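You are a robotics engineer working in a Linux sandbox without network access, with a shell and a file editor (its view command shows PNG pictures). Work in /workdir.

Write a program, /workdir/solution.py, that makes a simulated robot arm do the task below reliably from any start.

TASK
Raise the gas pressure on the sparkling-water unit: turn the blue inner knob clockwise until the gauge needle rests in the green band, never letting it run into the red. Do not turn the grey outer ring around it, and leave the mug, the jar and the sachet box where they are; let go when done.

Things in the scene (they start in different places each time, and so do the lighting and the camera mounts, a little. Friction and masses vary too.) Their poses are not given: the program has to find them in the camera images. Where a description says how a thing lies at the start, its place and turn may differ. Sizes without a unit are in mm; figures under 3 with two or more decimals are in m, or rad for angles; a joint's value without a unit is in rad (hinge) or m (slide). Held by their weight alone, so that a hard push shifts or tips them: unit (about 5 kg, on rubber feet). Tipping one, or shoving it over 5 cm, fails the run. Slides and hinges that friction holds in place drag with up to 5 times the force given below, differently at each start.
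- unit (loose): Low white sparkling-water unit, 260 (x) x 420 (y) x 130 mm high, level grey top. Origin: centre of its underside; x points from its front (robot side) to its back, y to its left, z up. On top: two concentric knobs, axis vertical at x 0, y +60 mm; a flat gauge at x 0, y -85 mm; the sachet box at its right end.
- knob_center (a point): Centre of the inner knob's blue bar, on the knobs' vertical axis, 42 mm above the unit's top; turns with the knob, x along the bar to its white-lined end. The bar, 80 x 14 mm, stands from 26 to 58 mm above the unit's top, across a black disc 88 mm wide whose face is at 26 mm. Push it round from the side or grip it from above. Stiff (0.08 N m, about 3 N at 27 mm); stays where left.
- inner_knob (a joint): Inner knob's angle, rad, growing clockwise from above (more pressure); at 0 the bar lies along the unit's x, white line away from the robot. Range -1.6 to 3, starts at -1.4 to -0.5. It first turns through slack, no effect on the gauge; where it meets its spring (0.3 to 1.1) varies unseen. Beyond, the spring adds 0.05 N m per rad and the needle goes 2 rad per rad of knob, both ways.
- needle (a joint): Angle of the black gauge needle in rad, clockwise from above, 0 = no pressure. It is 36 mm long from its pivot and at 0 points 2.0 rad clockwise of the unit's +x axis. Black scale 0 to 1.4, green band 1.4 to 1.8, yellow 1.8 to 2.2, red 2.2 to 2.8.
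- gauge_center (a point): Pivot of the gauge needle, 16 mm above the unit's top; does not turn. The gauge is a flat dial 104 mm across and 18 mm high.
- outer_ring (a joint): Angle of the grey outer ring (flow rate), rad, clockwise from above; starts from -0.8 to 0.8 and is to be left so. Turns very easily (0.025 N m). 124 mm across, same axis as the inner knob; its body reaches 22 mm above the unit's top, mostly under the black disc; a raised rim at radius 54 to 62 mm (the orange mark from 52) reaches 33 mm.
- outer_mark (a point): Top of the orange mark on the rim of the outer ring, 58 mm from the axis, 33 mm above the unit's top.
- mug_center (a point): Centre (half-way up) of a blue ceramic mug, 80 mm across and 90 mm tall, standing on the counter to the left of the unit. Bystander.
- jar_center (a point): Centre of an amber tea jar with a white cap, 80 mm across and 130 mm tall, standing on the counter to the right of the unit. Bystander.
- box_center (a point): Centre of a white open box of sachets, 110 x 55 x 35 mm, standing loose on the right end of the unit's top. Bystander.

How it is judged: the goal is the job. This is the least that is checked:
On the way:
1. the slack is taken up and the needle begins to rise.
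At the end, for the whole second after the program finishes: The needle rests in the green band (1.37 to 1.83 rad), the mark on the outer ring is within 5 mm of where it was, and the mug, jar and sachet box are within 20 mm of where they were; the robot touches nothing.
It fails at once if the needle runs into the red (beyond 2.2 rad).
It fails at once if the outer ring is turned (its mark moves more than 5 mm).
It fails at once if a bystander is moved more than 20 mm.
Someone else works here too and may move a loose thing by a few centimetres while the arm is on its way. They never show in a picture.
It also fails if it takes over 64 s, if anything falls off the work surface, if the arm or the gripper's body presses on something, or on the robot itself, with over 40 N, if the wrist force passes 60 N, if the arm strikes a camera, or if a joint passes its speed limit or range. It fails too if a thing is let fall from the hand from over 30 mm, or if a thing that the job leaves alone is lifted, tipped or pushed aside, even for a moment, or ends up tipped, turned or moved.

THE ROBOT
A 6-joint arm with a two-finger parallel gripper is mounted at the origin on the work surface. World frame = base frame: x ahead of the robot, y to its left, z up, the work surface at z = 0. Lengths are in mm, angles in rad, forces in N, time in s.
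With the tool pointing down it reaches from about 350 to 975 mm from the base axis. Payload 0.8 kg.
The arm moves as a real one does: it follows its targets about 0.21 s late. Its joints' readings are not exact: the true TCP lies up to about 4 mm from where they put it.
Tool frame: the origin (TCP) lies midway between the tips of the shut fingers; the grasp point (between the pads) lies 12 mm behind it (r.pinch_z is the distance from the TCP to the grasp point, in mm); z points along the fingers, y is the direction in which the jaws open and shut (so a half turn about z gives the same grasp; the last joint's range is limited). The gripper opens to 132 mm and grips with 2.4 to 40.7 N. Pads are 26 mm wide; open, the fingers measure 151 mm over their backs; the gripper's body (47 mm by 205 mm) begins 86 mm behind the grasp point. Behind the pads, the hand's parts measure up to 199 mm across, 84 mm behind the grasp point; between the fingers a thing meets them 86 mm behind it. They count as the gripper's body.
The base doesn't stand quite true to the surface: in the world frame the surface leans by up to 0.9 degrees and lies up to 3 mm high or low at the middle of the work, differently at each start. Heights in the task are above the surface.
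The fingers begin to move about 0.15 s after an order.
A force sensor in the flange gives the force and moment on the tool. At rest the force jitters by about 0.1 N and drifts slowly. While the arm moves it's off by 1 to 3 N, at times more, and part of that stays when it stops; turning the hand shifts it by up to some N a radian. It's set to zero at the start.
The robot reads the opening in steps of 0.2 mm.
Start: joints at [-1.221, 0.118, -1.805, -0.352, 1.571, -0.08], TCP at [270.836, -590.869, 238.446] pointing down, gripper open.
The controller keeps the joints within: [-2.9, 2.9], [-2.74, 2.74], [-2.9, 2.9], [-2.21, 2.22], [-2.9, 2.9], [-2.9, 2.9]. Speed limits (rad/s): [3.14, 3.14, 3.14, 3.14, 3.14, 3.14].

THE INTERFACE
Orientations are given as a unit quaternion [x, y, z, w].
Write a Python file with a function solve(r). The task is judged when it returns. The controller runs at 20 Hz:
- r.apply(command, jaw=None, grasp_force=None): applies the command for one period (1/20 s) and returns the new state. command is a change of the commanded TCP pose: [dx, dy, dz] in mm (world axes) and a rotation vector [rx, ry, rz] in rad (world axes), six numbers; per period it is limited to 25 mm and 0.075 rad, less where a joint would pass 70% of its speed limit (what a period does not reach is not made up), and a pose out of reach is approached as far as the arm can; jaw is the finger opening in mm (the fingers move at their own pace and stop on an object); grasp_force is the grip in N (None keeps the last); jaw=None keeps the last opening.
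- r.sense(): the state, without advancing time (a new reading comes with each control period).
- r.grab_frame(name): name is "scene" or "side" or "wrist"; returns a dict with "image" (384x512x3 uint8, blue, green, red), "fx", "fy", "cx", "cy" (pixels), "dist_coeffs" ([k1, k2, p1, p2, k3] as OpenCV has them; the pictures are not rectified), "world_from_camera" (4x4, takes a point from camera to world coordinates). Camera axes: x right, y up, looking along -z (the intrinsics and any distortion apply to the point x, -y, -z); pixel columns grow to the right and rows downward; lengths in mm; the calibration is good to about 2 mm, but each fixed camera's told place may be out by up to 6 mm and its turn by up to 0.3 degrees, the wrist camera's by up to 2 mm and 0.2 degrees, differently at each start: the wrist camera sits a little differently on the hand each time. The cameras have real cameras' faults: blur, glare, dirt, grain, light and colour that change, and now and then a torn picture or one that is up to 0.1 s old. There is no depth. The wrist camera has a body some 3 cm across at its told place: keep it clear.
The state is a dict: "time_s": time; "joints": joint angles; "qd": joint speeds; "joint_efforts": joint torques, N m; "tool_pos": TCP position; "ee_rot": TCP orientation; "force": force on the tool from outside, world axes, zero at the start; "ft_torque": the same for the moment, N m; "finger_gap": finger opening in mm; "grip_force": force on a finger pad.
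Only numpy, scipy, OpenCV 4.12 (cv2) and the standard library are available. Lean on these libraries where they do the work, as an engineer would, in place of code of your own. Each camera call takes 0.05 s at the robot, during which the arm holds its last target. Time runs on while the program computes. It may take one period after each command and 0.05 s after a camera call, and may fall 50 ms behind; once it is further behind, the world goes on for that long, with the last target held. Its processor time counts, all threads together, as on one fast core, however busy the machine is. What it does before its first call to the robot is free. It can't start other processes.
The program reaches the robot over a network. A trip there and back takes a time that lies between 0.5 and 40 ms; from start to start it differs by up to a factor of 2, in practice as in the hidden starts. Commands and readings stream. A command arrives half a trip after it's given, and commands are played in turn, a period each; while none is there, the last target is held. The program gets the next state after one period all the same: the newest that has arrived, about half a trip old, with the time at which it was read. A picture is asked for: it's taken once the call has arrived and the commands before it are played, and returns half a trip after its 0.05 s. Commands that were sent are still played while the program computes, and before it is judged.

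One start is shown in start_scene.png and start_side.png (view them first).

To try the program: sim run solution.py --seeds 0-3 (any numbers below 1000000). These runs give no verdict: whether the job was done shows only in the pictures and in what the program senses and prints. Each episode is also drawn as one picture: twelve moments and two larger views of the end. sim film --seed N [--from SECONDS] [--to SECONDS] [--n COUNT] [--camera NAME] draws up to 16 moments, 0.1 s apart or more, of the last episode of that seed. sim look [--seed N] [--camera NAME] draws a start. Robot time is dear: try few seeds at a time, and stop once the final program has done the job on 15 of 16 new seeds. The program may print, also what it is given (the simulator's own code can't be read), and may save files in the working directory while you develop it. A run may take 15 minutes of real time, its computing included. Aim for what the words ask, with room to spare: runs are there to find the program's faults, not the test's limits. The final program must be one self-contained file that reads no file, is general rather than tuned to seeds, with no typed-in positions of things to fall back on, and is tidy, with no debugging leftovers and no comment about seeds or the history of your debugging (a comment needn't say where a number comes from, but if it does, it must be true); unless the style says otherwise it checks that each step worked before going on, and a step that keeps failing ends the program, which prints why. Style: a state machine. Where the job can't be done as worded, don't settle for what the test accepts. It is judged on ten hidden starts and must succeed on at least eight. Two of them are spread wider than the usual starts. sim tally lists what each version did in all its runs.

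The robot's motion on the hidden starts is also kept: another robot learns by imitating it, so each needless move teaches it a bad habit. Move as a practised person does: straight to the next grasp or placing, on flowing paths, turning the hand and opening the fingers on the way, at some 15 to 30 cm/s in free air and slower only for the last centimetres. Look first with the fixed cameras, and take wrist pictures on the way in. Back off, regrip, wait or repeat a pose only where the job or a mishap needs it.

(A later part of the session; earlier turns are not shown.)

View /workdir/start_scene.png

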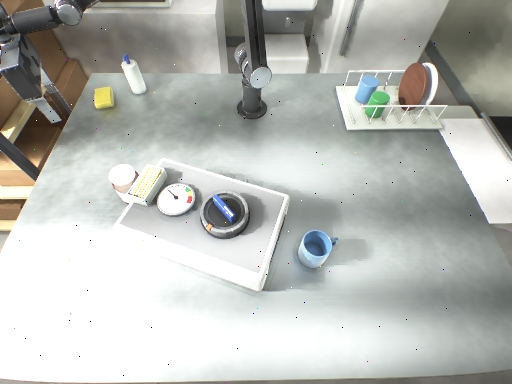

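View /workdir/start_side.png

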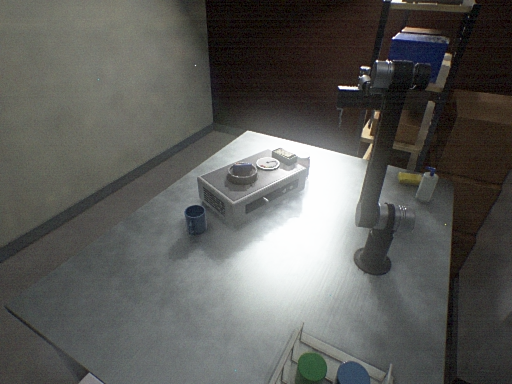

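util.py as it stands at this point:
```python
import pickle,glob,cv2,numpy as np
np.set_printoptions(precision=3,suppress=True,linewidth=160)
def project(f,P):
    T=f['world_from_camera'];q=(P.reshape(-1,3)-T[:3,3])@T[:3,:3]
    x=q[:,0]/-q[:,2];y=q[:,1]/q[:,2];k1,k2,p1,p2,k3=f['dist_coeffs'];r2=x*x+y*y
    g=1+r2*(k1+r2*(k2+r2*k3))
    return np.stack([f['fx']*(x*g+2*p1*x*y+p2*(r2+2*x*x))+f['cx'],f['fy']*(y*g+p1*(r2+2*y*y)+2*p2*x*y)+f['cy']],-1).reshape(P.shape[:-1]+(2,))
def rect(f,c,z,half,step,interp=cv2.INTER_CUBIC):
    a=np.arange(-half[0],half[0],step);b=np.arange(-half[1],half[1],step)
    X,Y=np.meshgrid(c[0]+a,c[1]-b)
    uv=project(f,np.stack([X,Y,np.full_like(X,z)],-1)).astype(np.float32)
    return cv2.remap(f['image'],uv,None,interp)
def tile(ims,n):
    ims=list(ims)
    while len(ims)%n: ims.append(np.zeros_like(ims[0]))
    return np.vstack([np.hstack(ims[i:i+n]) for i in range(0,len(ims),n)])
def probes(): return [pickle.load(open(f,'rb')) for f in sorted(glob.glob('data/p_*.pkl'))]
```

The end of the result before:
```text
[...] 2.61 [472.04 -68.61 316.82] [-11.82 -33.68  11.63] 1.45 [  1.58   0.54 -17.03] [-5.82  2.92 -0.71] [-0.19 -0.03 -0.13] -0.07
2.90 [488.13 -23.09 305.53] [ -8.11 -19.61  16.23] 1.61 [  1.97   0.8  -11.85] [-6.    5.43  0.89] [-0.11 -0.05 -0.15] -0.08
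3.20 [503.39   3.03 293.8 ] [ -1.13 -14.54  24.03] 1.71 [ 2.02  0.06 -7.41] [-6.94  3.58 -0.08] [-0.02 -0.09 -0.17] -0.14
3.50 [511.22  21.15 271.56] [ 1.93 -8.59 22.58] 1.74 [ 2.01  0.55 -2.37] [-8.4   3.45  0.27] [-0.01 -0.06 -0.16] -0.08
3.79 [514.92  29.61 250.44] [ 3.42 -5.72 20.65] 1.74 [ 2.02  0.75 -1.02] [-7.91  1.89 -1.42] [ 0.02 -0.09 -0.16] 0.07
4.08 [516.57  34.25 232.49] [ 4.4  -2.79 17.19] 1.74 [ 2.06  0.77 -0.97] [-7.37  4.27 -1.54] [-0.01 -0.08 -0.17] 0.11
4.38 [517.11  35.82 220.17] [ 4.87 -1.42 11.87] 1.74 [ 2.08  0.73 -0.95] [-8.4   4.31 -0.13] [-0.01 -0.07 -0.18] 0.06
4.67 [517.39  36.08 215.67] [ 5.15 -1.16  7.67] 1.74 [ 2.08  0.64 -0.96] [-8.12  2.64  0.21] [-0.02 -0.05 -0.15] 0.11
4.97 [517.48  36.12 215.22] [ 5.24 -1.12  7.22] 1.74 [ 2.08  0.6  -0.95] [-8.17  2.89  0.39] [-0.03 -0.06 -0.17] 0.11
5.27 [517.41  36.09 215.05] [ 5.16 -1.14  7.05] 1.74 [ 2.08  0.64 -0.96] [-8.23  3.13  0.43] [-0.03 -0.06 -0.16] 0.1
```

```bash
cd /workdir; python3 -c "
from util import *
H=[pickle.load(open(f,'rb')) for f in sorted(glob.glob('data/h_*'))]
ims=[]
def grid(im):
    for k in range(0,im.shape[0],50):
        im[k,::4]=(0,255,255);im[::4,k]=(0,255,255)
    return im
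for (log,fr,c,yaw,knob),i in zip(H,(2,2,4)):
    w=[x[1] for x in fr if x[0]=='wrist']
    g=c+145*np.array([np.sin(yaw),-np.cos(yaw)])
    print(g)
    ims.append(grid(rect(w[i],g,145,(70.,70.),.2)))
for (log,fr,c,yaw,knob) in H:
    w=[x[1] for x in fr if x[0]=='wrist']
    ims.append(grid(rect(w[-1],c,163,(70.,70.),.2)))
cv2.imwrite('pics/w.png',tile(ims,3))
"
```

View /workdir/pics/w.png

```text
[ 433.726 -261.297]
[ 563.582 -235.194]
[590.655 -84.734]
```

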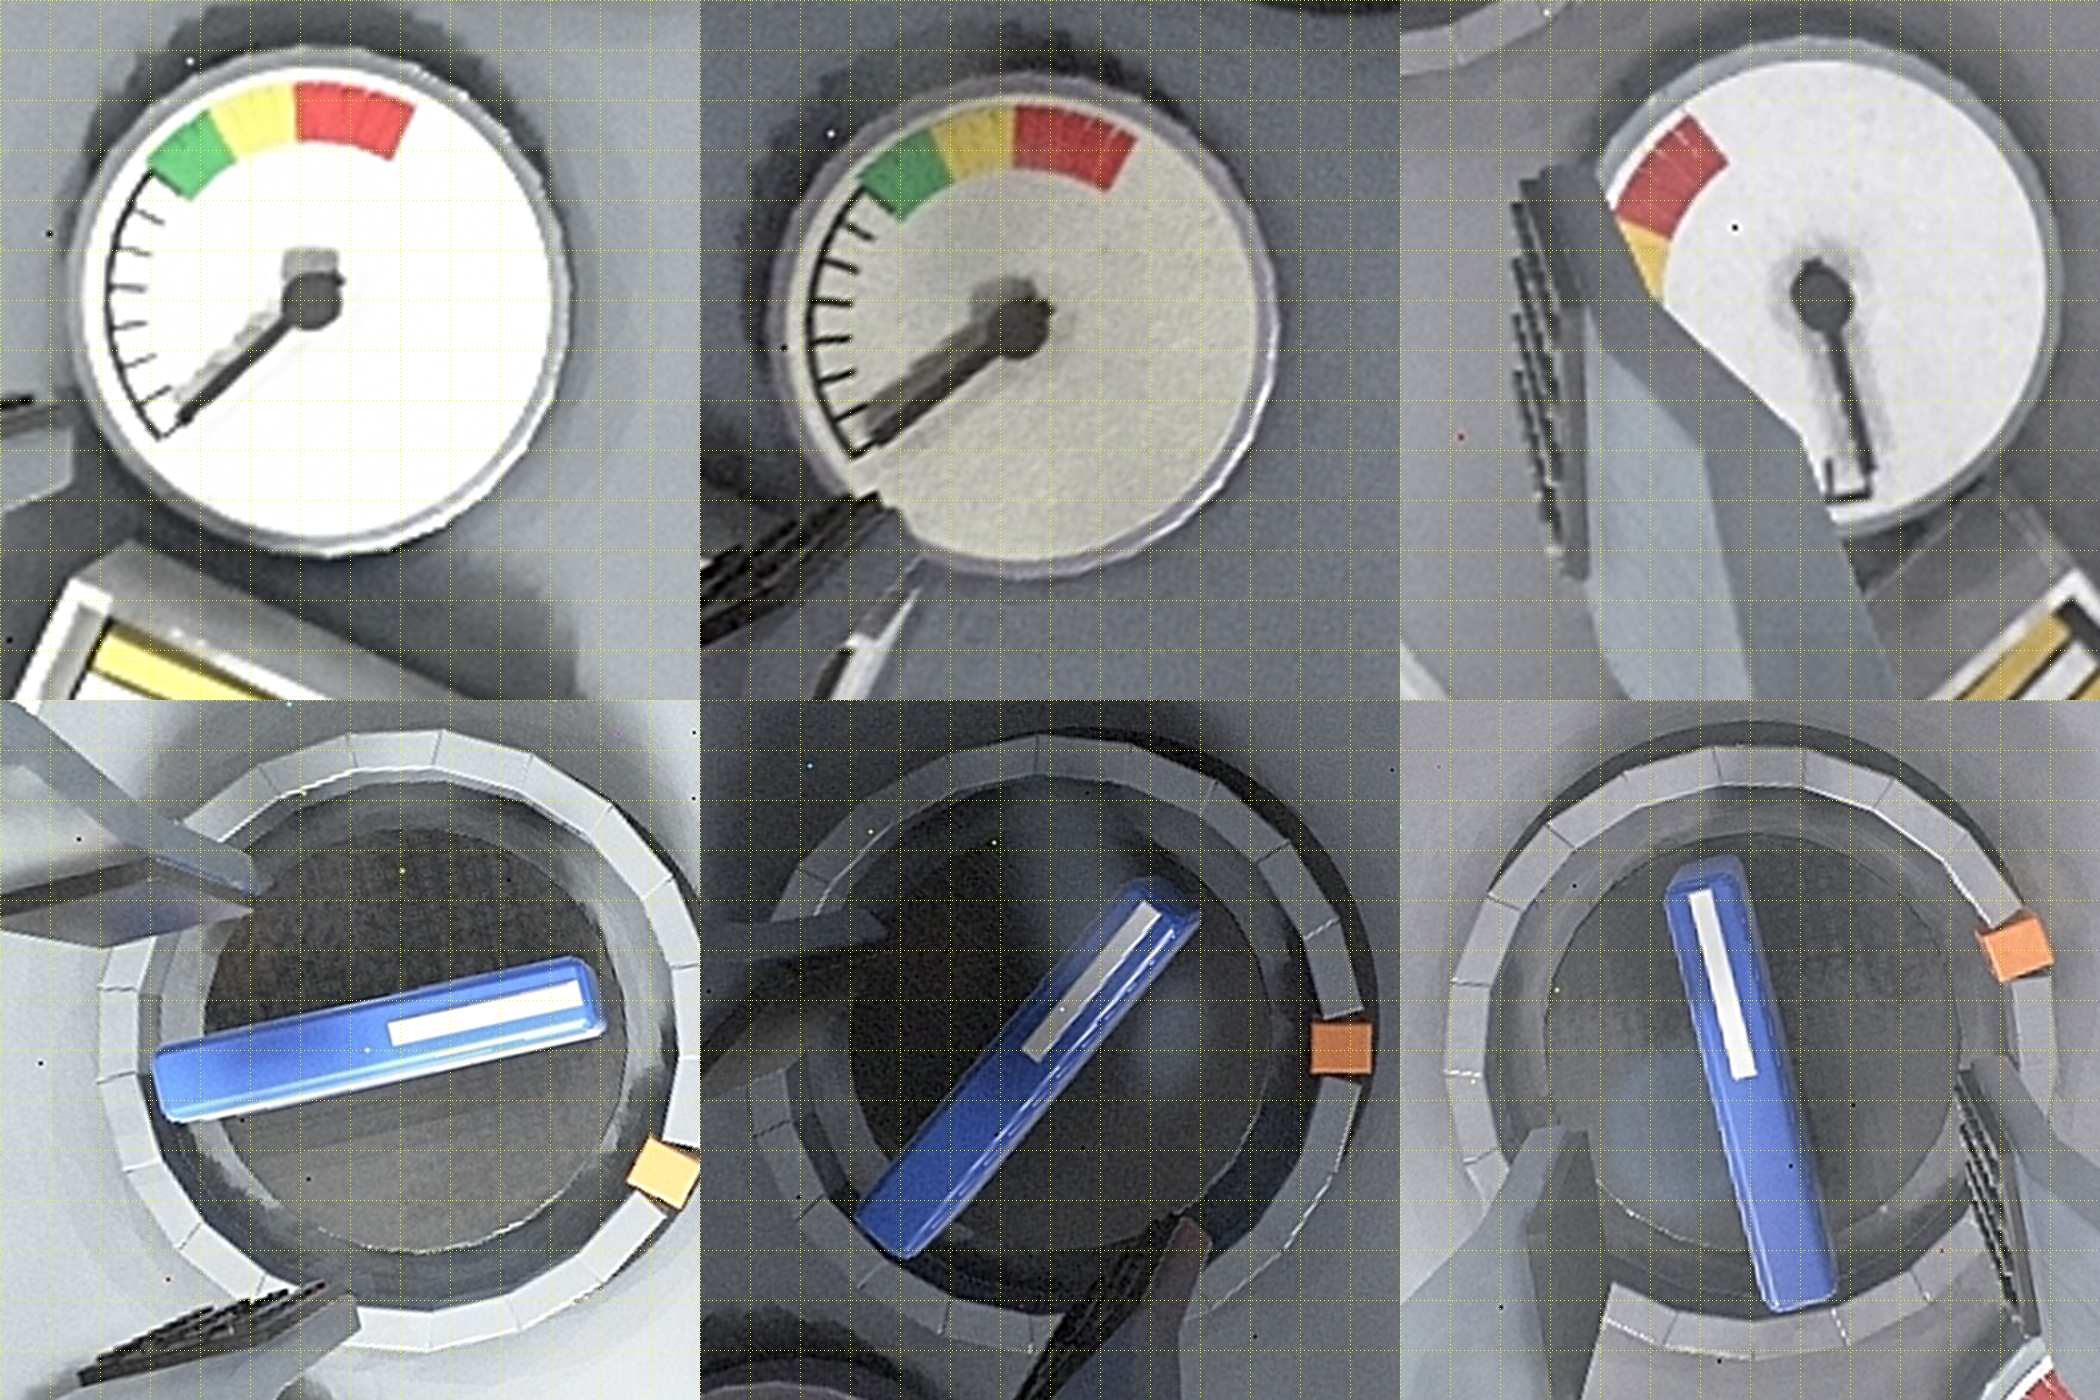

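```bash
cd /workdir; cat > vision.py <<'E'
"""Raise the pressure on the sparkling-water unit until the needle rests in the green band.

The scene camera finds the gauge and the knob. The wrist camera refines the knob's axis on the
way in. The hand grips the blue bar from above and turns it in one sweep while the fixed cameras
read the needle, then lets go and rises. Lengths are in mm, angles in rad, times in s.
"""
from collections import namedtuple

import cv2
import numpy as np
from scipy.optimize import least_squares
from scipy.spatial.transform import Rotation

cv2.setNumThreads(1)

# The unit. Heights are above its top.
UNIT_TOP = 130.0
KNOB_TO_GAUGE = 145.0
BAR_LENGTH, BAR_WIDTH, BAR_FOOT, BAR_TOP = 80.0, 14.0, 26.0, 58.0
RIM_INNER, RIM_OUTER, RIM_TOP = 54.0, 62.0, 33.0
FACE_HEIGHT, NEEDLE_HEIGHT = 14.0, 16.0
NEEDLE_ZERO = 2.0              # clockwise from the unit's +x axis
NEEDLE_PER_KNOB = 2.0
NEEDLE_GOAL = 1.6
KNOB_START = -0.95             # middle of the range the knob starts in
KNOB_SLACK_END = (0.3, 1.1)    # range in which the knob meets its spring

Dial = namedtuple("Dial", "xy yaw match")    # yaw is the unit's
Bar = namedtuple("Bar", "xy yaw top")        # top is the world height of the unit's top


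def heading(yaw):
    return np.array([np.cos(yaw), np.sin(yaw)])


def wrap(angle, period=2 * np.pi):
    return (angle + period / 2) % period - period / 2


def place(local, xy, yaw, z=0.0):
    """World points of the points `local` (..., 3) of a level frame."""
    c, s = heading(yaw)
    return local @ np.array([[c, s, 0], [-s, c, 0], [0, 0, 1]]) + [xy[0], xy[1], z]


def grid(half_x, half_y, step):
    """Level grid of points around the origin; x grows with the column, y with the row."""
    nx, ny = round(half_x / step), round(half_y / step)
    x, y = np.meshgrid(np.arange(-nx, nx + 1) * step, np.arange(-ny, ny + 1) * step)
    return np.dstack([x, y, np.zeros_like(x)])


def peak_offset(before, peak, after):
    """Place of a parabola's vertex relative to the middle one of three samples."""
    return np.clip(0.5 * (after - before) / np.maximum(2 * peak - before - after, 1e-9), -1, 1)


# ---------------------------------------------------------------------------- pictures

class Picture:
    """A camera frame that can be looked up at world points."""

    def __init__(self, frame):
        image = frame["image"]
        smooth = cv2.medianBlur(image, 3)
        speck = cv2.absdiff(image, smooth) > 90
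        self.image = np.where(speck, smooth, image).astype(np.float32)
        self.pose = np.asarray(frame["world_from_camera"], float)
        self.focal = np.array([frame["fx"], frame["fy"]])
        self.centre = np.array([frame["cx"], frame["cy"]])
        self.distortion = frame["dist_coeffs"]

    def project(self, points):
        """Pixels of world points (cv2.projectPoints is too slow for whole grids)."""
        p = (points - self.pose[:3, 3]) @ self.pose[:3, :3]
        depth = np.maximum(-p[..., 2], 1.0)
        x, y = p[..., 0] / depth, -p[..., 1] / depth
        k1, k2, p1, p2, k3 = self.distortion
        r2 = np.minimum(x * x + y * y, 1.6)
        gain = 1 + r2 * (k1 + r2 * (k2 + r2 * k3))
        bent = np.stack([x * gain + 2 * p1 * x * y + p2 * (r2 + 2 * x * x),
                         y * gain + 2 * p2 * x * y + p1 * (r2 + 2 * y * y)], -1)
        return bent * self.focal + self.centre

    def at_pixels(self, pixels):
        return cv2.remap(self.image, pixels.astype(np.float32), None, cv2.INTER_LINEAR,
                         borderMode=cv2.BORDER_REPLICATE)

    def at(self, points):
        return self.at_pixels(self.project(points))


def lightness(bgr):
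    return np.log(bgr.mean(-1) + 10)


def blueness(bgr):
    b, g, r = np.moveaxis(bgr, -1, 0)
    return (b - np.maximum(g, r)) / (b + g + 30)


def dial_features(bgr):
    """Lightness and two colour contrasts, none of which scales with the exposure."""
    b, g, r = np.moveaxis(np.log(bgr + 10), -1, 0)
    features = np.dstack([(b + g + r) / 3, 2 * (r - g), (r + g) / 2 - b])
    return features - features.mean((0, 1))


# ---------------------------------------------------------------------------- the gauge

def dial_template(yaw, step):
    """The dial without its needle, seen from above and turned by `yaw`."""
    fine = 4
    size = (2 * round(52 / step) + 1) * fine
    x, y = np.meshgrid(*2 * [(np.arange(size) - (size - 1) / 2) * step / fine])
    radius = np.hypot(x, y)
    reading = (yaw - NEEDLE_ZERO - np.arctan2(y, x)) % (2 * np.pi)
    image = np.full((size, size, 3), 85, np.float32)
    image[radius < 52] = 120
    image[radius < 47.5] = 200
    image[radius < 6] = 50
    image[(radius > 36) & (radius < 43) & (reading < 1.4)] = 145
    for start, end, colour in ((1.4, 1.8, (80, 150, 60)), (1.8, 2.2, (70, 175, 200)),
                               (2.2, 2.8, (60, 60, 185))):
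        image[(radius > 31) & (radius < 43) & (reading > start) & (reading < end)] = colour
    image = cv2.GaussianBlur(image, (0, 0), 1.5 * fine / step)
    return dial_features(cv2.resize(image, (size // fine,) * 2, interpolation=cv2.INTER_AREA))


class DialSearch:
    """Template search for the dial over a set of turns around a guessed pose."""

    def __init__(self, step, turns):
        self.step, self.turns = step, turns
        self.templates = [dial_template(turn, step) for turn in turns]

    def __call__(self, picture, xy, yaw, reach):
        points = place(grid(reach[0] + 52, reach[1] + 52, self.step), xy, yaw,
                       UNIT_TOP + FACE_HEIGHT)
        view = dial_features(picture.at(points))
        scores = np.array([cv2.matchTemplate(view, template, cv2.TM_CCOEFF_NORMED)
                           for template in self.templates])
        index = np.array(np.unravel_index(scores.argmax(), scores.shape))
        padded = np.pad(scores, 1, mode="reflect")
        k, row, col = index + [peak_offset(*(padded[tuple(index + 1 + n * axis)] for n in (-1, 0, 1)))
                               for axis in np.eye(3, dtype=int)]
        shift = np.array([col - scores.shape[2] // 2, row - scores.shape[1] // 2, 0]) * self.step
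        turn = np.interp(k, np.arange(len(self.turns)), self.turns)
        return Dial(place(shift, xy, yaw)[:2], yaw + turn, float(scores.max()))


rough_dial = DialSearch(6.5, np.linspace(-1.2, 1.2, 7))
near_dial = DialSearch(4.0, np.linspace(-0.4, 0.4, 5))
exact_dial = DialSearch(2.0, np.linspace(-0.16, 0.16, 5))


def find_dial(picture, xy, yaw, reach):
    dial = near_dial(picture, xy, yaw, (reach, reach))
    return exact_dial(picture, dial.xy, dial.yaw, (6, 6))


def read_needle(picture, dial):
    """Angle and contrast of the darkest thin spoke on the dial, and the runner-up's contrast."""
    angles = np.arange(-0.4, 3.0, 0.025)
    along, across = np.meshgrid(np.arange(11.0, 29.0, 2.0), [-6.5, 0.0, 6.5], indexing="ij")
    spoke = np.dstack([along, across, np.zeros_like(along)]).reshape(-1, 3)
    points = np.array([place(spoke, dial.xy, dial.yaw - NEEDLE_ZERO - angle,
                             UNIT_TOP + NEEDLE_HEIGHT) for angle in angles])
    light = lightness(picture.at(points)).reshape(len(angles), -1, 3)
    ridge = np.minimum(light[..., 0], light[..., 2]) - light[..., 1]
    contrast = np.sort(ridge, axis=1)[:, 1:-1].mean(1)
    best = contrast.argmax()
    near = abs(angles - angles[best]) < 0.3
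    weight = np.clip(contrast - 0.5 * contrast[best], 1e-9, None) * near
    return weight @ angles / weight.sum(), contrast[best], contrast[~near].max()


# ---------------------------------------------------------------------------- the knob

def find_bar(picture, xy, reach, top=UNIT_TOP):
    """Rough pose of the blue bar within `reach` of `xy`, or None. Its yaw is modulo a half turn."""
    step = 2.0
    points = place(grid(reach + 50, reach + 50, step), xy, 0.0, top + (BAR_FOOT + BAR_TOP) / 2)
    blue = cv2.GaussianBlur(blueness(picture.at(points)), (0, 0), 1.0)
    floor = np.median(blue)
    if blue.max() - floor < 0.06:
        return None
    mask = (blue > floor + 0.4 * (blue.max() - floor)).astype(np.uint8)
    mask = cv2.morphologyEx(mask, cv2.MORPH_CLOSE, np.ones((5, 5), np.uint8))
    bars = []
    for outline in cv2.findContours(mask, cv2.RETR_EXTERNAL, cv2.CHAIN_APPROX_NONE)[0]:
        (col, row), (a, b), degrees = cv2.minAreaRect(outline)
        centre = points[0, 0, :2] + np.array([col, row]) * step
        if 65 < max(a, b) * step < 120 and 8 < min(a, b) * step < 52:
            bars.append(Bar(centre, np.radians(degrees) + (a < b) * np.pi / 2, top))
    bars = [bar for bar in bars if np.linalg.norm(bar.xy - xy) < reach]
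    return min(bars, key=lambda bar: np.linalg.norm(bar.xy - xy), default=None)


def bar_outline(picture, bar):
    """Points on the bar's silhouette in its own frame, and their outward normals in the picture."""
    rounding = 1.0
    corners = np.array([[x * BAR_LENGTH / 2, y * BAR_WIDTH / 2, z] for x in (-1, 1)
                        for y in (-1, 1) for z in (BAR_FOOT + rounding, BAR_TOP - rounding)])
    pixels = picture.project(place(corners, bar.xy, bar.yaw, bar.top))
    hull = cv2.convexHull(pixels.astype(np.float32), returnPoints=False).ravel()
    points, normals = [], []
    for i, j in zip(hull, np.roll(hull, -1)):
        dx, dy = pixels[j] - pixels[i]
        length = np.hypot(dx, dy)
        shares = np.linspace(0.2, 0.8, min(14, int(length / 4)))
        points += [corners[i] + share * (corners[j] - corners[i]) for share in shares]
        normals += len(shares) * [[dy / length, -dx / length]]
    return np.array(points), np.array(normals)


def rim_outline(picture, bar):
    """Points on the two edges of the outer ring's rim, and normals that point off the rim."""
    spokes = np.array([[*heading(a), 0.0] for a in np.linspace(0, 2 * np.pi, 40, endpoint=False)])
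    points = np.vstack([spokes * RIM_INNER, spokes * RIM_OUTER]) + [0, 0, RIM_TOP]
    here, beside = (picture.project(place(p, bar.xy, bar.yaw, bar.top))
                    for p in (points, points + np.vstack([-spokes, spokes])))
    return points, (beside - here) / np.linalg.norm(beside - here, axis=1, keepdims=True)


def falling_edges(picture, pixels, normals, feature, reach, least):
    """Where `feature` falls most steeply along each normal, and whether it does so clearly."""
    offsets = np.arange(-reach - 2, reach + 3)
    profile = feature(picture.at_pixels(pixels[:, None] + normals[:, None] * offsets[:, None]))
    fall = -cv2.filter2D(profile, -1, np.array([[-0.5, -0.5, 0, 0.5, 0.5]]))
    rows, best = np.arange(len(pixels)), fall[:, 2:-2].argmax(1) + 2
    shift = offsets[best] + peak_offset(*(fall[rows, best + n] for n in (-1, 0, 1)))
    inside = ((pixels > 4) & (pixels < np.array(picture.image.shape[1::-1]) - 4)).all(1)
    return pixels + normals * shift[:, None], (fall[rows, best] > least) & inside


def fit_knob(picture, bar):
    """Refine a bar's pose on the edges of bar and rim in a wrist picture; None if they don't fit."""
    for reach in (8, 4, 3):
        parts = []
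        for outline, feature, least in ((bar_outline, blueness, 0.03), (rim_outline, lightness, 0.05)):
            points, normals = outline(picture, bar)
            pixels = picture.project(place(points, bar.xy, bar.yaw, bar.top))
            parts.append((points, normals,
                          *falling_edges(picture, pixels, normals, feature, reach, least)))
        points, normals, edges, clear = (np.concatenate(part) for part in zip(*parts))

        def misfit(pose):
            pixels = picture.project(place(points, pose[:2], pose[2], pose[3]))
            return ((pixels - edges) * normals).sum(1) * clear

        fit = least_squares(misfit, [*bar.xy, bar.yaw, bar.top], loss="cauchy", f_scale=reach / 4,
                            x_scale=[1, 1, 0.03, 2], max_nfev=6)
        bar = Bar(fit.x[:2], fit.x[2], fit.x[3])
    on_bar, on_rim = np.split(clear & (abs(fit.fun) < 1.5), [len(parts[0][0])])
    global DBG; DBG=(on_bar.mean(),on_rim.mean(),edges[clear],abs(fit.fun)[clear])
    return bar if on_bar.mean() > 0.5 and on_rim.mean() > 0.3 else None
E
cat > t1.py <<'E'
from util import probes,tile
from vision import *
import time
for d in probes():
  for f in d['scene'][:2]:
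    t=time.process_time()
    p=Picture(f);a=rough_dial(p,(580,0),0.,(380,600));t1=time.process_time()
    b=find_dial(p,a.xy,a.yaw,12);t2=time.process_time()
    n=read_needle(p,b);t3=time.process_time()
    k=b.xy+145*heading(b.yaw+np.pi/2);bar=find_bar(p,k,35);t4=time.process_time()
    q=Picture(d['side'][0]);c=find_dial(q,b.xy,b.yaw,20);m=read_needle(q,c)
    print(a.xy.round(),round(a.yaw,2),round(a.match,2),'|',b.xy.round(1),round(b.yaw,3),round(b.match,2),np.array(n).round(2),'| bar',bar and ((bar.xy-k).round(1),round(float(wrap(b.yaw-bar.yaw+.95,np.pi)-.95),2)),'| side',(c.xy-b.xy).round(),round(c.yaw-b.yaw,2),round(c.match,2),np.array(m).round(2),(np.diff([t,t1,t2,t3,t4])*1000).round())
E
cat > t2.py <<'E'
from util import *
import vision,time
from vision import *
H=[pickle.load(open(f,'rb')) for f in sorted(glob.glob('data/h_*'))]
ims=[]
for log,fr,c,yaw,knob in H:
    print()
    for i,x in enumerate([x for x in fr if x[0]=='wrist']):
        t=time.process_time();p=Picture(x[1]);b=find_bar(p,c,60);t1=time.process_time()
        if b is None: print(None);continue
        k=fit_knob(p,b);t2=time.process_time()
        print(x[2]['tool_pos'].round(),b.xy.round(1),round(b.yaw,3),k and (k.xy.round(2),float(round(k.yaw,3)),float(round(k.top,1))),np.round(vision.DBG[:2],2),round(t1-t,3),round(t2-t1,3))
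        if i in(5,8):
            im=cv2.resize(x[1]['image'],None,fx=2,fy=2)
            for e,r in zip(*vision.DBG[2:]): cv2.circle(im,tuple(np.round(e*2+.5).astype(int)),2,(0,255,0) if r<1.5 else (0,0,255),-1)
            ims.append(im[:640,150:750])
cv2.imwrite('pics/w.png',tile(ims,3))
E
python3 t1.py; python3 t2.py
```

View /workdir/pics/w.png

```text
[ 421. -253.] -0.35 0.82 | [ 421.4 -253.3] -0.375 0.83 [0.04 0.6  0.01] | bar (array([ 3. , -2.9]), -0.59) | side [-1. 15.] -0.05 0.54 [-0.11  0.14  0.01] [30.  8.  1.  2.]
[ 421. -253.] -0.45 0.81 | [ 420.5 -253.3] -0.405 0.82 [-0.02  0.61  0.01] | bar (array([-0.2, -1. ]), -0.62) | side [ 0. 15.] -0.02 0.54 [-0.1   0.14  0.01] [27.  8.  1.  1.]
[645. -52.] 0.09 0.82 | [646.8 -50.9] 0.184 0.87 [-0.1   0.59  0.01] | bar (array([-2.9, -0.4]), -1.27) | side [-8.  6.] 0.0 0.79 [-0.15  0.29  0.01] [26.  8.  1.  1.]
[645. -52.] 0.09 0.8 | [646.6 -50.9] 0.18 0.85 [-0.11  0.57  0.01] | bar (array([-3.4, -0.7]), -1.25) | side [-8.  6.] 0.01 0.79 [-0.16  0.29  0.01] [24.  8.  1.  1.]
[ 514. -151.] 0.07 0.79 | [ 514.2 -151.5] 0.064 0.82 [0.05 0.8  0.01] | bar (array([ 3.9, -2.9]), -0.48) | side [0. 2.] -0.04 0.71 [-0.07  0.27  0.  ] [24.  7.  1.  1.]
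[ 514. -151.] 0.07 0.8 | [ 514.3 -151.4] 0.065 0.82 [0.06 0.81 0.  ] | bar (array([ 3.9, -2.8]), -0.49) | side [0. 2.] -0.04 0.71 [-0.07  0.27  0.  ] [25.  8.  1.  1.]
[512. -76.] 0.27 0.73 | [511.4 -76.3] 0.312 0.84 [-0.02  0.97  0.  ] | bar (array([ 0.4, -1.4]), -1.13) | side [-4. -3.] 0.01 0.68 [-0.13  0.15  0.  ] [26.  8.  1.  1.]
[512. -76.] 0.28 0.73 | [511.5 -76.3] 0.315 0.84 [-0.01  0.96  0.  ] | bar (array([ 0.9, -1.4]), -1.11) | side [-4. -3.] 0.01 0.68 [-0.13  0.15  0.  ] [24.  8.  1.  1.]
[616. -91.] 0.08 0.82 | [617.  -91.2] 0.067 0.85 [-0.06  0.79  0.02] | bar (array([ 0. , -2.5]), -1.02) | side [-5. 10.] -0.02 0.76 [-0.09  0.23  0.  ] [28.  8.  1.  1.]
[617. -91.] 0.07 0.83 | [617.1 -91.2] 0.07 0.86 [-0.05  0.79  0.02] | bar (array([ 1., -2.]), -1.04) | side [-5. 10.] -0.02 0.76 [-0.09  0.24  0.  ] [24.  8.  1.  1.]
[648.   0.] 0.05 0.84 | [648.4   0.2] 0.03 0.88 [ 0.01  0.72 -0.  ] | bar (array([ 1.8, -1. ]), -0.49) | side [0. 4.] -0.04 0.7 [-0.14  0.32  0.01] [25.  8.  1.  1.]
[648.  -0.] -0.03 0.85 | [648.  -0.] 0.007 0.88 [-0.03  0.72 -0.  ] | bar (array([-1.1, -0.9]), -0.52) | side [1. 4.] -0.02 0.7 [-0.15  0.32  0.01] [25.  8.  1.  1.]
[ 563. -229.] -0.45 0.8 | [ 562.  -229.3] -0.433 0.83 [0.07 0.74 0.01] | bar (array([ 3.7, -3. ]), -1.28) | side [-1. -3.] 0.04 0.5 [0.16 0.05 0.01] [26.  8.  1.  1.]
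[ 563. -229.] -0.45 0.8 | [ 562.  -229.2] -0.436 0.83 [0.07 0.69 0.  ] | bar (array([ 2.5, -3.6]), -1.32) | side [-1. -3.] 0.04 0.5 [0.16 0.05 0.01] [24.  8.  1.  1.]
[646. -72.] -0.05 0.85 | [646.1 -72.3] -0.039 0.87 [0.03 0.8  0.01] | bar (array([ 2.2, -2.6]), -1.12) | side [-10.  -6.] -0.02 0.68 [-0.1   0.22  0.01] [25.  8.  1.  1.]
[646. -72.] -0.05 0.85 | [646.1 -72.3] -0.038 0.87 [0.03 0.79 0.01] | bar (array([ 2.4, -2.2]), -1.12) | side [-10.  -6.] -0.02 0.68 [-0.1   0.22  0.01] [25.  7.  2.  1.]
[483. -86.] -0.13 0.79 | [480.6 -87.1] -0.217 0.86 [0.03 0.63 0.  ] | bar (array([ 0.2, -1.9]), -0.46) | side [5. 1.] -0.05 0.66 [-0.15  0.18  0.01] [25.  8.  1.  1.]
[483. -86.] -0.13 0.79 | [480.6 -87.1] -0.218 0.86 [0.03 0.63 0.  ] | bar (array([ 0.2, -1.7]), -0.46) | side [5. 1.] -0.05 0.66 [-0.15  0.18  0.01] [26.  8.  2.  1.]
[601. -70.] 0.73 0.86 | [601.1 -71. ] 0.718 0.9 [0.02 0.68 0.01] | bar (array([4.3, 1.8]), -0.99) | side [-5. 19.] -0.02 0.77 [-0.06  0.48  0.03] [25.  8.  1.  1.]
[601. -70.] 0.72 0.85 | [601.1 -71. ] 0.717 0.9 [0.02 0.7  0.01] | bar (array([3.3, 1.7]), -1.05) | side [-5. 19.] -0.02 0.77 [-0.06  0.48  0.03] [25.  8.  1.  1.]
[520. -90.] -0.31 0.81 | [521.2 -89.6] -0.261 0.85 [-0.01  0.65  0.02] | bar (array([-0.5, -3.3]), -1.21) | side [-6.  9.] -0.02 0.71 [-0.11  0.22  0.01] [25.  7.  1.  1.]
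[520. -90.] -0.31 0.81 | [521.2 -89.6] -0.261 0.85 [-0.01  0.65  0.01] | bar (array([-1.1, -2.6]), -1.24) | side [-6.  9.] -0.02 0.71 [-0.11  0.22  0.01] [25.  8.  1.  1.]
[ 499. -142.] -0.41 0.83 | [ 499.2 -142. ] -0.33 0.86 [-0.01  0.77  0.04] | bar (array([-2.2, -0.6]), -0.79) | side [5. 5.] -0.01 0.71 [-0.18  0.13 -0.  ] [24.  8.  1.  1.]
[ 499. -142.] -0.41 0.83 | [ 499.2 -142. ] -0.33 0.86 [-0.01  0.77  0.04] | bar (array([-2.2, -0.6]), -0.79) | side [5. 5.] -0.01 0.71 [-0.18  0.13 -0.  ] [25.  7.  1.  1.]
[613. 115.] 0.35 0.8 | [611.9 114.6] 0.275 0.83 [-0.01  0.44 -0.  ] | bar (array([1.6, 0.2]), -0.83) | side [3. 1.] -0.0 0.83 [-0.12  0.23  0.  ] [25.  8.  1.  1.]
[613. 115.] 0.35 0.8 | [611.9 114.6] 0.277 0.83 [-0.    0.44  0.  ] | bar (array([1.2, 0.4]), -0.83) | side [3. 1.] -0.0 0.83 [-0.12  0.23  0.  ] [24.  8.  1.  1.]
[579.  55.] 0.35 0.84 | [578.8  54. ] 0.35 0.89 [-0.02  0.61  0.  ] | bar (array([ 0.3, -1.1]), -0.9) | side [-1. -1.] 0.0 0.82 [-0.08  0.29  0.  ] [26.  7.  1.  1.]
[579.  55.] 0.35 0.84 | [578.8  54. ] 0.351 0.9 [-0.02  0.63  0.  ] | bar (array([ 0.1, -0.8]), -0.87) | side [-1. -1.] 0.0 0.82 [-0.08  0.29  0.  ] [25.  8.  1.  1.]

None
[ 418. -255.  330.] [ 484.5 -115.8] 0.245 (array([ 484.05, -118.24]), 0.253, 133.0) [0.93 0.68] 0.003 0.01
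[ 438. -212.  324.] [ 483.  -118.8] 0.207 (array([ 483.16, -118.71]), 0.197, 129.2) [0.98 0.85] 0.002 0.012
[ 450. -184.  316.] [ 482.7 -118.8] 0.219 (array([ 484.18, -119.14]), 0.205, 131.0) [1.   0.95] 0.003 0.01
[ 462. -159.  298.] [ 481.9 -119.5] 0.209 (array([ 484.2 , -119.49]), 0.205, 130.0) [0.88 0.9 ] 0.002 0.009
[ 468. -145.  278.] [ 481.7 -118.2] 0.197 (array([ 484.35, -119.54]), 0.195, 130.2) [0.62 0.92] 0.002 0.009
[ 472. -136.  258.] [ 481.  -117.8] 0.221 (array([ 484.39, -119.6 ]), 0.166, 130.3) [0.76 0.91] 0.003 0.009
[ 474. -132.  240.] [ 480.5 -118.6] 0.219 (array([ 484.37, -119.67]), 0.154, 130.0) [0.67 0.89] 0.002 0.009
[ 474. -131.  226.] [ 480.4 -118.2] 0.227 (array([ 484.41, -119.78]), 0.159, 130.2) [0.55 0.85] 0.002 0.009
[ 474. -131.  219.] [ 480.2 -118.5] 0.227 (array([ 484.35, -119.69]), 0.138, 130.1) [0.52 0.84] 0.002 0.009
[ 474. -131.  218.] [ 480.4 -118.3] 0.229 (array([ 484.43, -119.84]), 0.138, 130.2) [0.61 0.81] 0.002 0.009
[ 474. -131.  218.] [ 480.2 -118.4] 0.231 (array([ 484.41, -119.81]), 0.141, 130.2) [0.59 0.84] 0.003 0.009

None
None
None
[ 589. -156.  310.] [ 624.2 -102.2] 0.876 (array([ 625.24, -102.13]), 0.874, 130.0) [0.76 0.84] 0.002 0.01
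[ 607. -137.  295.] [ 624.  -102.9] 0.876 (array([ 625.2 , -102.85]), 0.875, 129.5) [0.69 0.95] 0.002 0.01
[ 622. -122.  280.] [ 623.2 -104.6] 0.876 (array([ 625.4 , -102.88]), 0.852, 130.0) [0.6 0.9] 0.003 0.01
[ 627. -112.  257.] [ 622.9 -105.1] 0.871 (array([ 625.44, -103.2 ]), 0.864, 129.1) [0.55 0.89] 0.002 0.011
[ 629. -107.  236.] [ 622.5 -105.4] 0.862 (array([ 625.48, -103.04]), 0.844, 129.6) [0.65 0.8 ] 0.003 0.01
[ 630. -105.  222.] [ 622.1 -106. ] 0.862 (array([ 625.52, -103.13]), 0.892, 129.8) [0.63 0.78] 0.002 0.011
[ 630. -105.  216.] [ 622.1 -106.2] 0.869 (array([ 625.38, -103.09]), 0.841, 129.5) [0.57 0.76] 0.003 0.012
[ 630. -105.  215.] [ 622.2 -106.2] 0.862 (array([ 625.42, -103.17]), 0.894, 129.5) [0.67 0.8 ] 0.002 0.011
[ 630. -105.  215.] [ 622.6 -105.8] 0.862 (array([ 625.47, -103.16]), 0.842, 129.6) [0.6  0.81] 0.003 0.01

None
None
None
[486. -28. 308.] [512.7  36.4] 1.816 (array([512.36,  37.26]), 1.815, 129.7) [0.9 0.8] 0.002 0.01
[500.  -1. 295.] [513.1  34.7] 1.816 (array([512.34,  35.96]), 1.812, 127.2) [1.   0.98] 0.002 0.01
[511.  18. 277.] [513.1  33.7] 1.816 (array([512.55,  36.34]), 1.808, 128.1) [1.   0.98] 0.002 0.009
[515.  28. 255.] [513.   33.4] 1.816 (array([512.44,  36.2 ]), 1.806, 127.9) [0.86 0.95] 0.003 0.01
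[517.  34. 236.] [512.6  32.9] 1.805 (array([512.44,  36.12]), 1.799, 127.5) [0.53 0.89] 0.002 0.01
[517.  36. 223.] [512.5  32.8] 1.802 (array([512.47,  36.01]), 1.792, 127.5) [0.52 0.82] 0.002 0.011
[517.  36. 216.] [512.5  32.6] 1.798 (array([512.47,  35.96]), 1.787, 127.2) [0.52 0.82] 0.003 0.011
[517.  36. 215.] [512.3  32.8] 1.798 None [0.49 0.84] 0.002 0.011
[517.  36. 215.] [512.3  32.8] 1.798 (array([512.45,  35.98]), 1.783, 127.2) [0.53 0.84] 0.002 0.009
```

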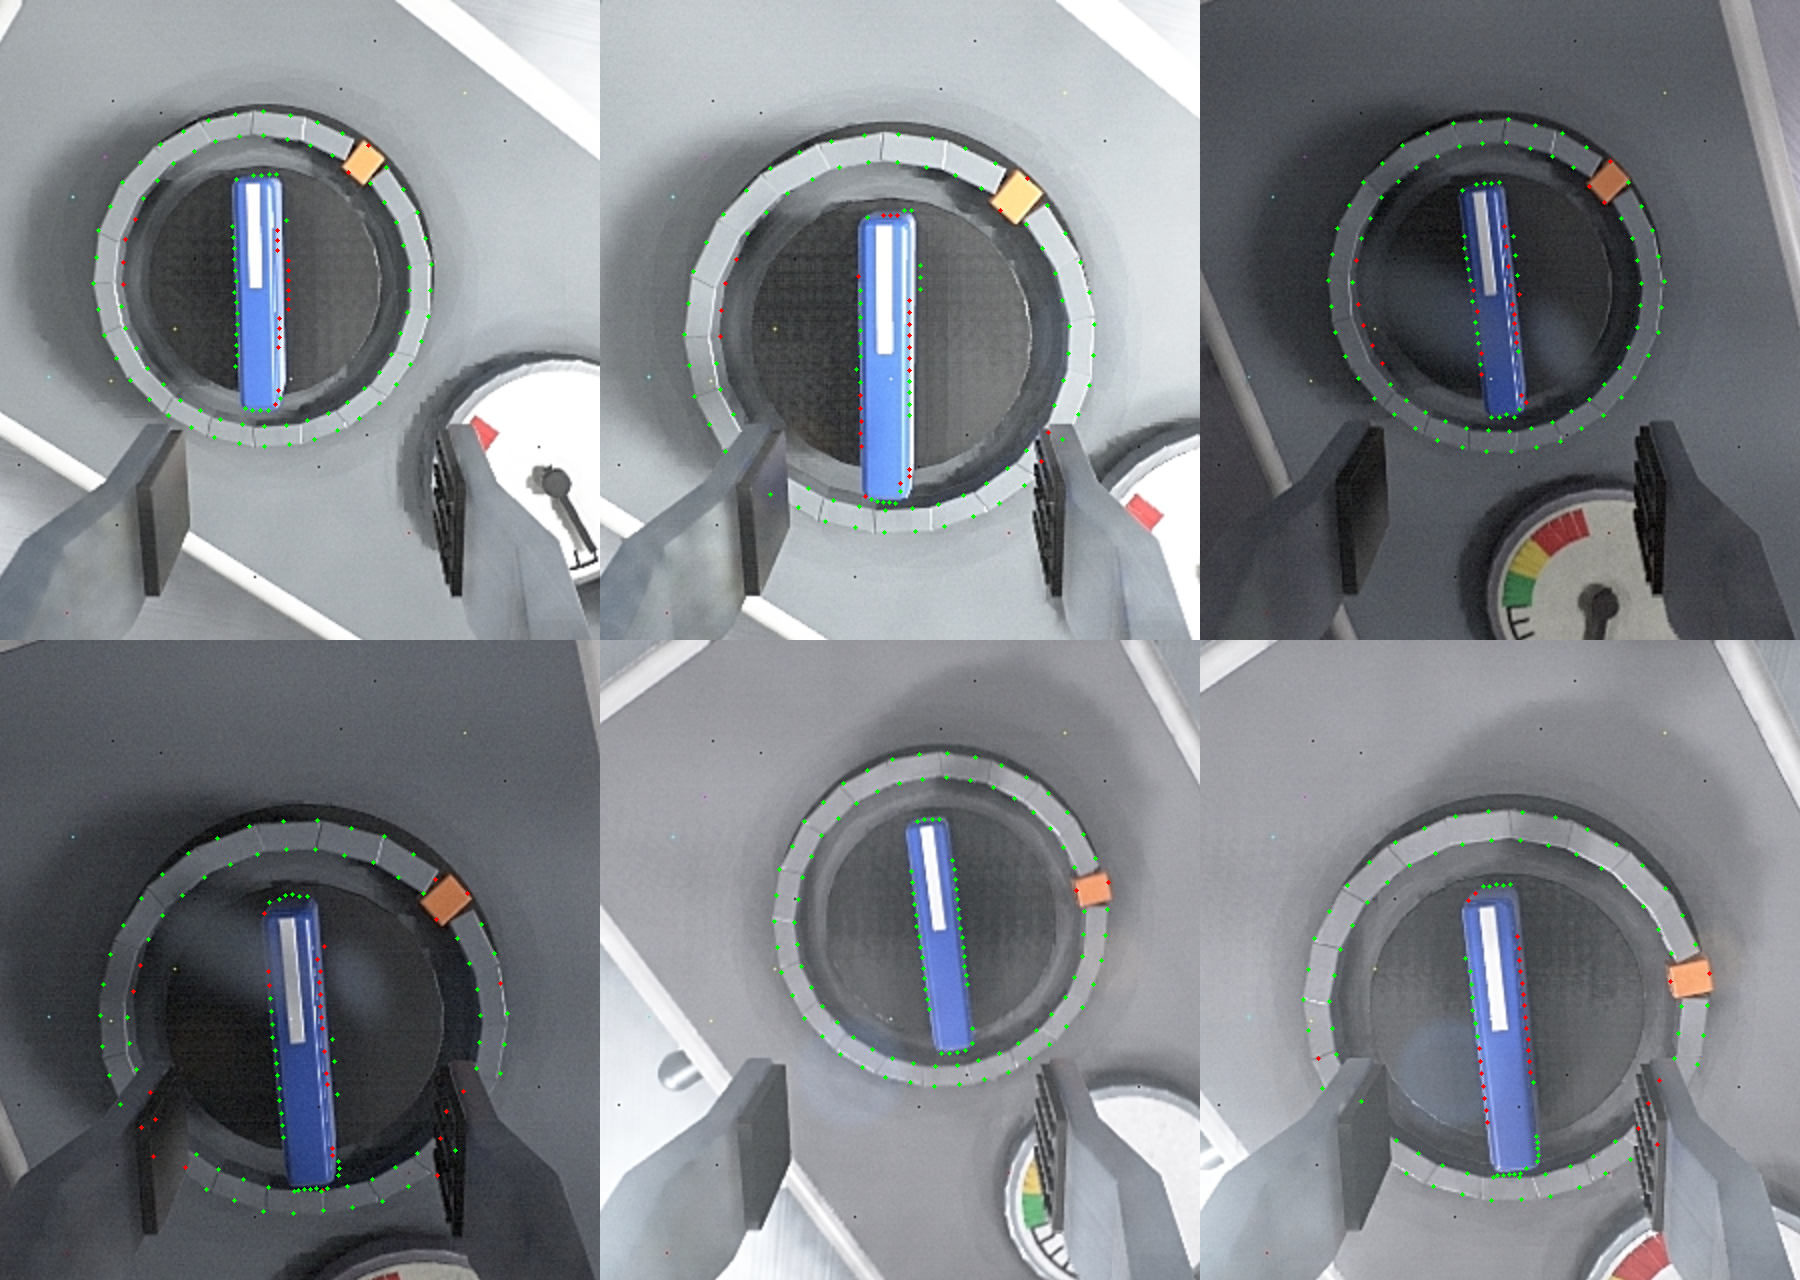

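```bash
cd /workdir; python3 - <<'E'
s=open('vision.py').read()
a=s.index('def read_needle');b=s.index('# ---------------------------------------------------------------------------- the knob')
s=s[:a]+'''def find_hub(picture, dial):
    """Middle of the needle's dark hub, which stands proud of the face."""
    points = place(grid(12, 12, 1.0), dial.xy, dial.yaw, UNIT_TOP + NEEDLE_HEIGHT)
    light = cv2.GaussianBlur(lightness(picture.at(points)), (0, 0), 2.0)[6:-6, 6:-6]
    weight = np.clip(light.min() + 0.3 * np.ptp(light) - light, 1e-9, None)
    return np.tensordot(weight, points[6:-6, 6:-6, :2]) / weight.sum()


def read_needle(picture, dial):
    """Angle and contrast of the darkest thin spoke on the dial, and the runner-up's contrast."""
    hub = find_hub(picture, dial)
    angles = np.arange(-0.4, 3.0, 0.025)
    spoke = (grid(8.0, 6.0, 2.0)[::3] + [20.0, 0, 0]).reshape(-1, 3)
    points = np.array([place(spoke, hub, dial.yaw - NEEDLE_ZERO - angle, UNIT_TOP + NEEDLE_HEIGHT)
                       for angle in angles])
    left, middle, right = np.split(lightness(picture.at(points)), 3, axis=1)
    contrast = np.sort(np.minimum(left, right) - middle, axis=1)[:, 1:-1].mean(1)
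    best = contrast.argmax()
    near = abs(angles - angles[best]) < 0.3
    weight = np.clip(contrast - 0.5 * contrast[best], 1e-9, None) * near
    return weight @ angles / weight.sum(), contrast[best], contrast[~near].max()


'''+s[b:]
a=s.index('def bar_outline')
s=s[:a]+'''def fit_axis(picture, bar):
    """Refine the knob's axis and height on the two edges of the ring's rim; None if no fit."""
    spokes = np.array([[*heading(a), 0.0] for a in np.linspace(0, 2 * np.pi, 48, endpoint=False)])
    edge = np.vstack([spokes * RIM_INNER, spokes * RIM_OUTER]) + [0, 0, RIM_TOP]
    off_rim = np.vstack([-spokes, spokes])
    rows = np.arange(len(edge))
    origin = np.array([*bar.xy, bar.top])
    for reach in (12, 6, 3):
        pixels = picture.project(edge + origin)
        normals = picture.project(edge + origin + off_rim) - pixels
        normals /= np.linalg.norm(normals, axis=1, keepdims=True)
        offsets = np.arange(-reach - 2, reach + 3)
        profile = lightness(picture.at_pixels(pixels[:, None] + normals[:, None] * offsets[:, None]))
        fall = cv2.filter2D(profile, -1, np.array([[0.5, 0.5, 0, -0.5, -0.5]]))
        best = fall[:, 2:-2].argmax(1) + 2
        shift = offsets[best] + peak_offset(*(fall[rows, best + n] for n in (-1, 0, 1)))
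        found = pixels + normals * shift[:, None]
        clear = fall[rows, best] > 0.05

        def misfit(guess):
            return ((picture.project(edge + guess) - found) * normals).sum(1) * clear

        fit = least_squares(misfit, origin, loss="cauchy", f_scale=reach / 4, max_nfev=8)
        origin = fit.x
    global DBG; DBG=np.mean(clear & (abs(fit.fun) < 1.5))
    if np.mean(clear & (abs(fit.fun) < 1.5)) < 0.5:
        return None
    return Bar(origin[:2], bar.yaw, origin[2])
'''
open('vision.py','w').write(s)
E
sed -i 's/fit_knob/fit_axis/; s/np.round(vision.DBG\[:2\],2)/round(vision.DBG,2)/; /if i in(5,8)/,$d' t2.py
python3 t1.py | sed -n '1~2p'; python3 t2.py
```

```text
[ 421. -253.] -0.35 0.82 | [ 421.4 -253.3] -0.375 0.83 [0.02 0.58 0.01] | bar (array([ 3. , -2.9]), -0.59) | side [-1. 15.] -0.05 0.54 [0.08 0.14 0.01] [27.  7.  1.  1.]
[645. -52.] 0.09 0.82 | [646.8 -50.9] 0.184 0.87 [-0.02  0.58  0.01] | bar (array([-2.9, -0.4]), -1.27) | side [-8.  6.] 0.0 0.79 [-0.03  0.28  0.01] [24.  7.  2.  1.]
[ 514. -151.] 0.07 0.79 | [ 514.2 -151.5] 0.064 0.82 [0.06 0.78 0.  ] | bar (array([ 3.9, -2.9]), -0.48) | side [0. 2.] -0.04 0.71 [0.   0.25 0.01] [23.  7.  1.  1.]
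[512. -76.] 0.27 0.73 | [511.4 -76.3] 0.312 0.84 [-0.    0.89  0.  ] | bar (array([ 0.4, -1.4]), -1.13) | side [-4. -3.] 0.01 0.68 [0.02 0.21 0.03] [23.  7.  1.  1.]
[616. -91.] 0.08 0.82 | [617.  -91.2] 0.067 0.85 [0.   0.81 0.02] | bar (array([ 0. , -2.5]), -1.02) | side [-5. 10.] -0.02 0.76 [-0.01  0.23  0.01] [24.  7.  2.  1.]
[648.   0.] 0.05 0.84 | [648.4   0.2] 0.03 0.88 [ 0.04  0.73 -0.  ] | bar (array([ 1.8, -1. ]), -0.49) | side [0. 4.] -0.04 0.7 [-0.07  0.33  0.01] [21.  7.  2.  1.]
[ 563. -229.] -0.45 0.8 | [ 562.  -229.3] -0.433 0.83 [0.02 0.77 0.01] | bar (array([ 3.7, -3. ]), -1.28) | side [-1. -3.] 0.04 0.5 [0.18 0.04 0.01] [24.  8.  2.  1.]
[646. -72.] -0.05 0.85 | [646.1 -72.3] -0.039 0.87 [0.04 0.77 0.  ] | bar (array([ 2.2, -2.6]), -1.12) | side [-10.  -6.] -0.02 0.68 [0.   0.2  0.01] [23.  7.  1.  1.]
[483. -86.] -0.13 0.79 | [480.6 -87.1] -0.217 0.86 [0.02 0.62 0.  ] | bar (array([ 0.2, -1.9]), -0.46) | side [5. 1.] -0.05 0.66 [-0.12  0.15  0.01] [21.  7.  1.  1.]
[601. -70.] 0.73 0.86 | [601.1 -71. ] 0.718 0.9 [0.02 0.68 0.  ] | bar (array([4.3, 1.8]), -0.99) | side [-5. 19.] -0.02 0.77 [0.02 0.47 0.02] [23.  8.  2.  1.]
[520. -90.] -0.31 0.81 | [521.2 -89.6] -0.261 0.85 [0.   0.63 0.02] | bar (array([-0.5, -3.3]), -1.21) | side [-6.  9.] -0.02 0.71 [-0.07  0.22  0.01] [23.  7.  2.  1.]
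[ 499. -142.] -0.41 0.83 | [ 499.2 -142. ] -0.33 0.86 [-0.02  0.76  0.03] | bar (array([-2.2, -0.6]), -0.79) | side [5. 5.] -0.01 0.71 [-0.02  0.12  0.  ] [24.  7.  1.  1.]
[613. 115.] 0.35 0.8 | [611.9 114.6] 0.275 0.83 [0.04 0.43 0.  ] | bar (array([1.6, 0.2]), -0.83) | side [3. 1.] -0.0 0.83 [-0.02  0.23  0.01] [23.  7.  2.  1.]
[579.  55.] 0.35 0.84 | [578.8  54. ] 0.35 0.89 [0.01 0.63 0.  ] | bar (array([ 0.3, -1.1]), -0.9) | side [-1. -1.] 0.0 0.82 [-0.01  0.28  0.  ] [21.  7.  2.  1.]

None
[ 418. -255.  330.] [ 484.5 -115.8] 0.245 (array([ 484.3 , -118.95]), 0.245, 133.0) 0.74 0.002 0.007
[ 438. -212.  324.] [ 483.  -118.8] 0.207 (array([ 483.09, -118.77]), 0.207, 129.2) 0.83 0.002 0.005
[ 450. -184.  316.] [ 482.7 -118.8] 0.219 (array([ 484.08, -119.09]), 0.219, 130.8) 0.93 0.001 0.004
[ 462. -159.  298.] [ 481.9 -119.5] 0.209 (array([ 484.07, -119.47]), 0.209, 129.9) 0.89 0.001 0.005
[ 468. -145.  278.] [ 481.7 -118.2] 0.197 (array([ 484.29, -119.52]), 0.197, 130.1) 0.91 0.001 0.005
[ 472. -136.  258.] [ 481.  -117.8] 0.221 (array([ 484.42, -119.62]), 0.221, 130.3) 0.89 0.001 0.005
[ 474. -132.  240.] [ 480.5 -118.6] 0.219 (array([ 484.39, -119.69]), 0.219, 130.1) 0.81 0.001 0.005
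[ 474. -131.  226.] [ 480.4 -118.2] 0.227 (array([ 484.41, -119.75]), 0.227, 130.0) 0.79 0.001 0.005
[ 474. -131.  219.] [ 480.2 -118.5] 0.227 (array([ 484.41, -119.75]), 0.227, 130.0) 0.79 0.001 0.004
[ 474. -131.  218.] [ 480.4 -118.3] 0.229 (array([ 484.38, -119.75]), 0.229, 129.9) 0.83 0.001 0.005
[ 474. -131.  218.] [ 480.2 -118.4] 0.231 (array([ 484.4 , -119.74]), 0.231, 129.9) 0.81 0.002 0.006

None
None
None
[ 589. -156.  310.] [ 624.2 -102.2] 0.876 (array([ 625.02, -101.98]), 0.876, 129.8) 0.92 0.001 0.007
[ 607. -137.  295.] [ 624.  -102.9] 0.876 (array([ 625.01, -102.77]), 0.876, 129.4) 0.96 0.002 0.005
[ 622. -122.  280.] [ 623.2 -104.6] 0.876 (array([ 625.4 , -102.78]), 0.876, 130.0) 0.97 0.001 0.005
[ 627. -112.  257.] [ 622.9 -105.1] 0.871 (array([ 625.3 , -102.92]), 0.871, 129.5) 0.94 0.001 0.005
[ 629. -107.  236.] [ 622.5 -105.4] 0.862 (array([ 625.34, -102.84]), 0.862, 129.6) 0.86 0.001 0.005
[ 630. -105.  222.] [ 622.1 -106. ] 0.862 (array([ 625.35, -102.89]), 0.862, 129.5) 0.81 0.001 0.005
[ 630. -105.  216.] [ 622.1 -106.2] 0.869 (array([ 625.3, -102.9]), 0.869, 129.4) 0.83 0.001 0.005
[ 630. -105.  215.] [ 622.2 -106.2] 0.862 (array([ 625.34, -102.92]), 0.862, 129.4) 0.86 0.001 0.005
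[ 630. -105.  215.] [ 622.6 -105.8] 0.862 (array([ 625.4, -103. ]), 0.862, 129.4) 0.83 0.001 0.005

None
None
None
[486. -28. 308.] [512.7  36.4] 1.816 (array([512.1 ,  37.16]), 1.816, 129.1) 0.86 0.001 0.004
[500.  -1. 295.] [513.1  34.7] 1.816 (array([512.28,  35.87]), 1.816, 127.0) 0.98 0.001 0.004
[511.  18. 277.] [513.1  33.7] 1.816 (array([512.34,  36.32]), 1.816, 127.8) 0.97 0.001 0.004
[515.  28. 255.] [513.   33.4] 1.816 (array([512.4,  36.2]), 1.816, 127.7) 0.95 0.001 0.004
[517.  34. 236.] [512.6  32.9] 1.805 (array([512.45,  36.11]), 1.805, 127.6) 0.86 0.001 0.005
[517.  36. 223.] [512.5  32.8] 1.802 (array([512.39,  36.05]), 1.802, 127.4) 0.82 0.001 0.005
[517.  36. 216.] [512.5  32.6] 1.798 (array([512.34,  36.02]), 1.798, 127.3) 0.81 0.001 0.005
[517.  36. 215.] [512.3  32.8] 1.798 (array([512.3 ,  35.97]), 1.798, 127.3) 0.8 0.001 0.005
[517.  36. 215.] [512.3  32.8] 1.798 (array([512.3 ,  35.98]), 1.798, 127.2) 0.79 0.001 0.005
```

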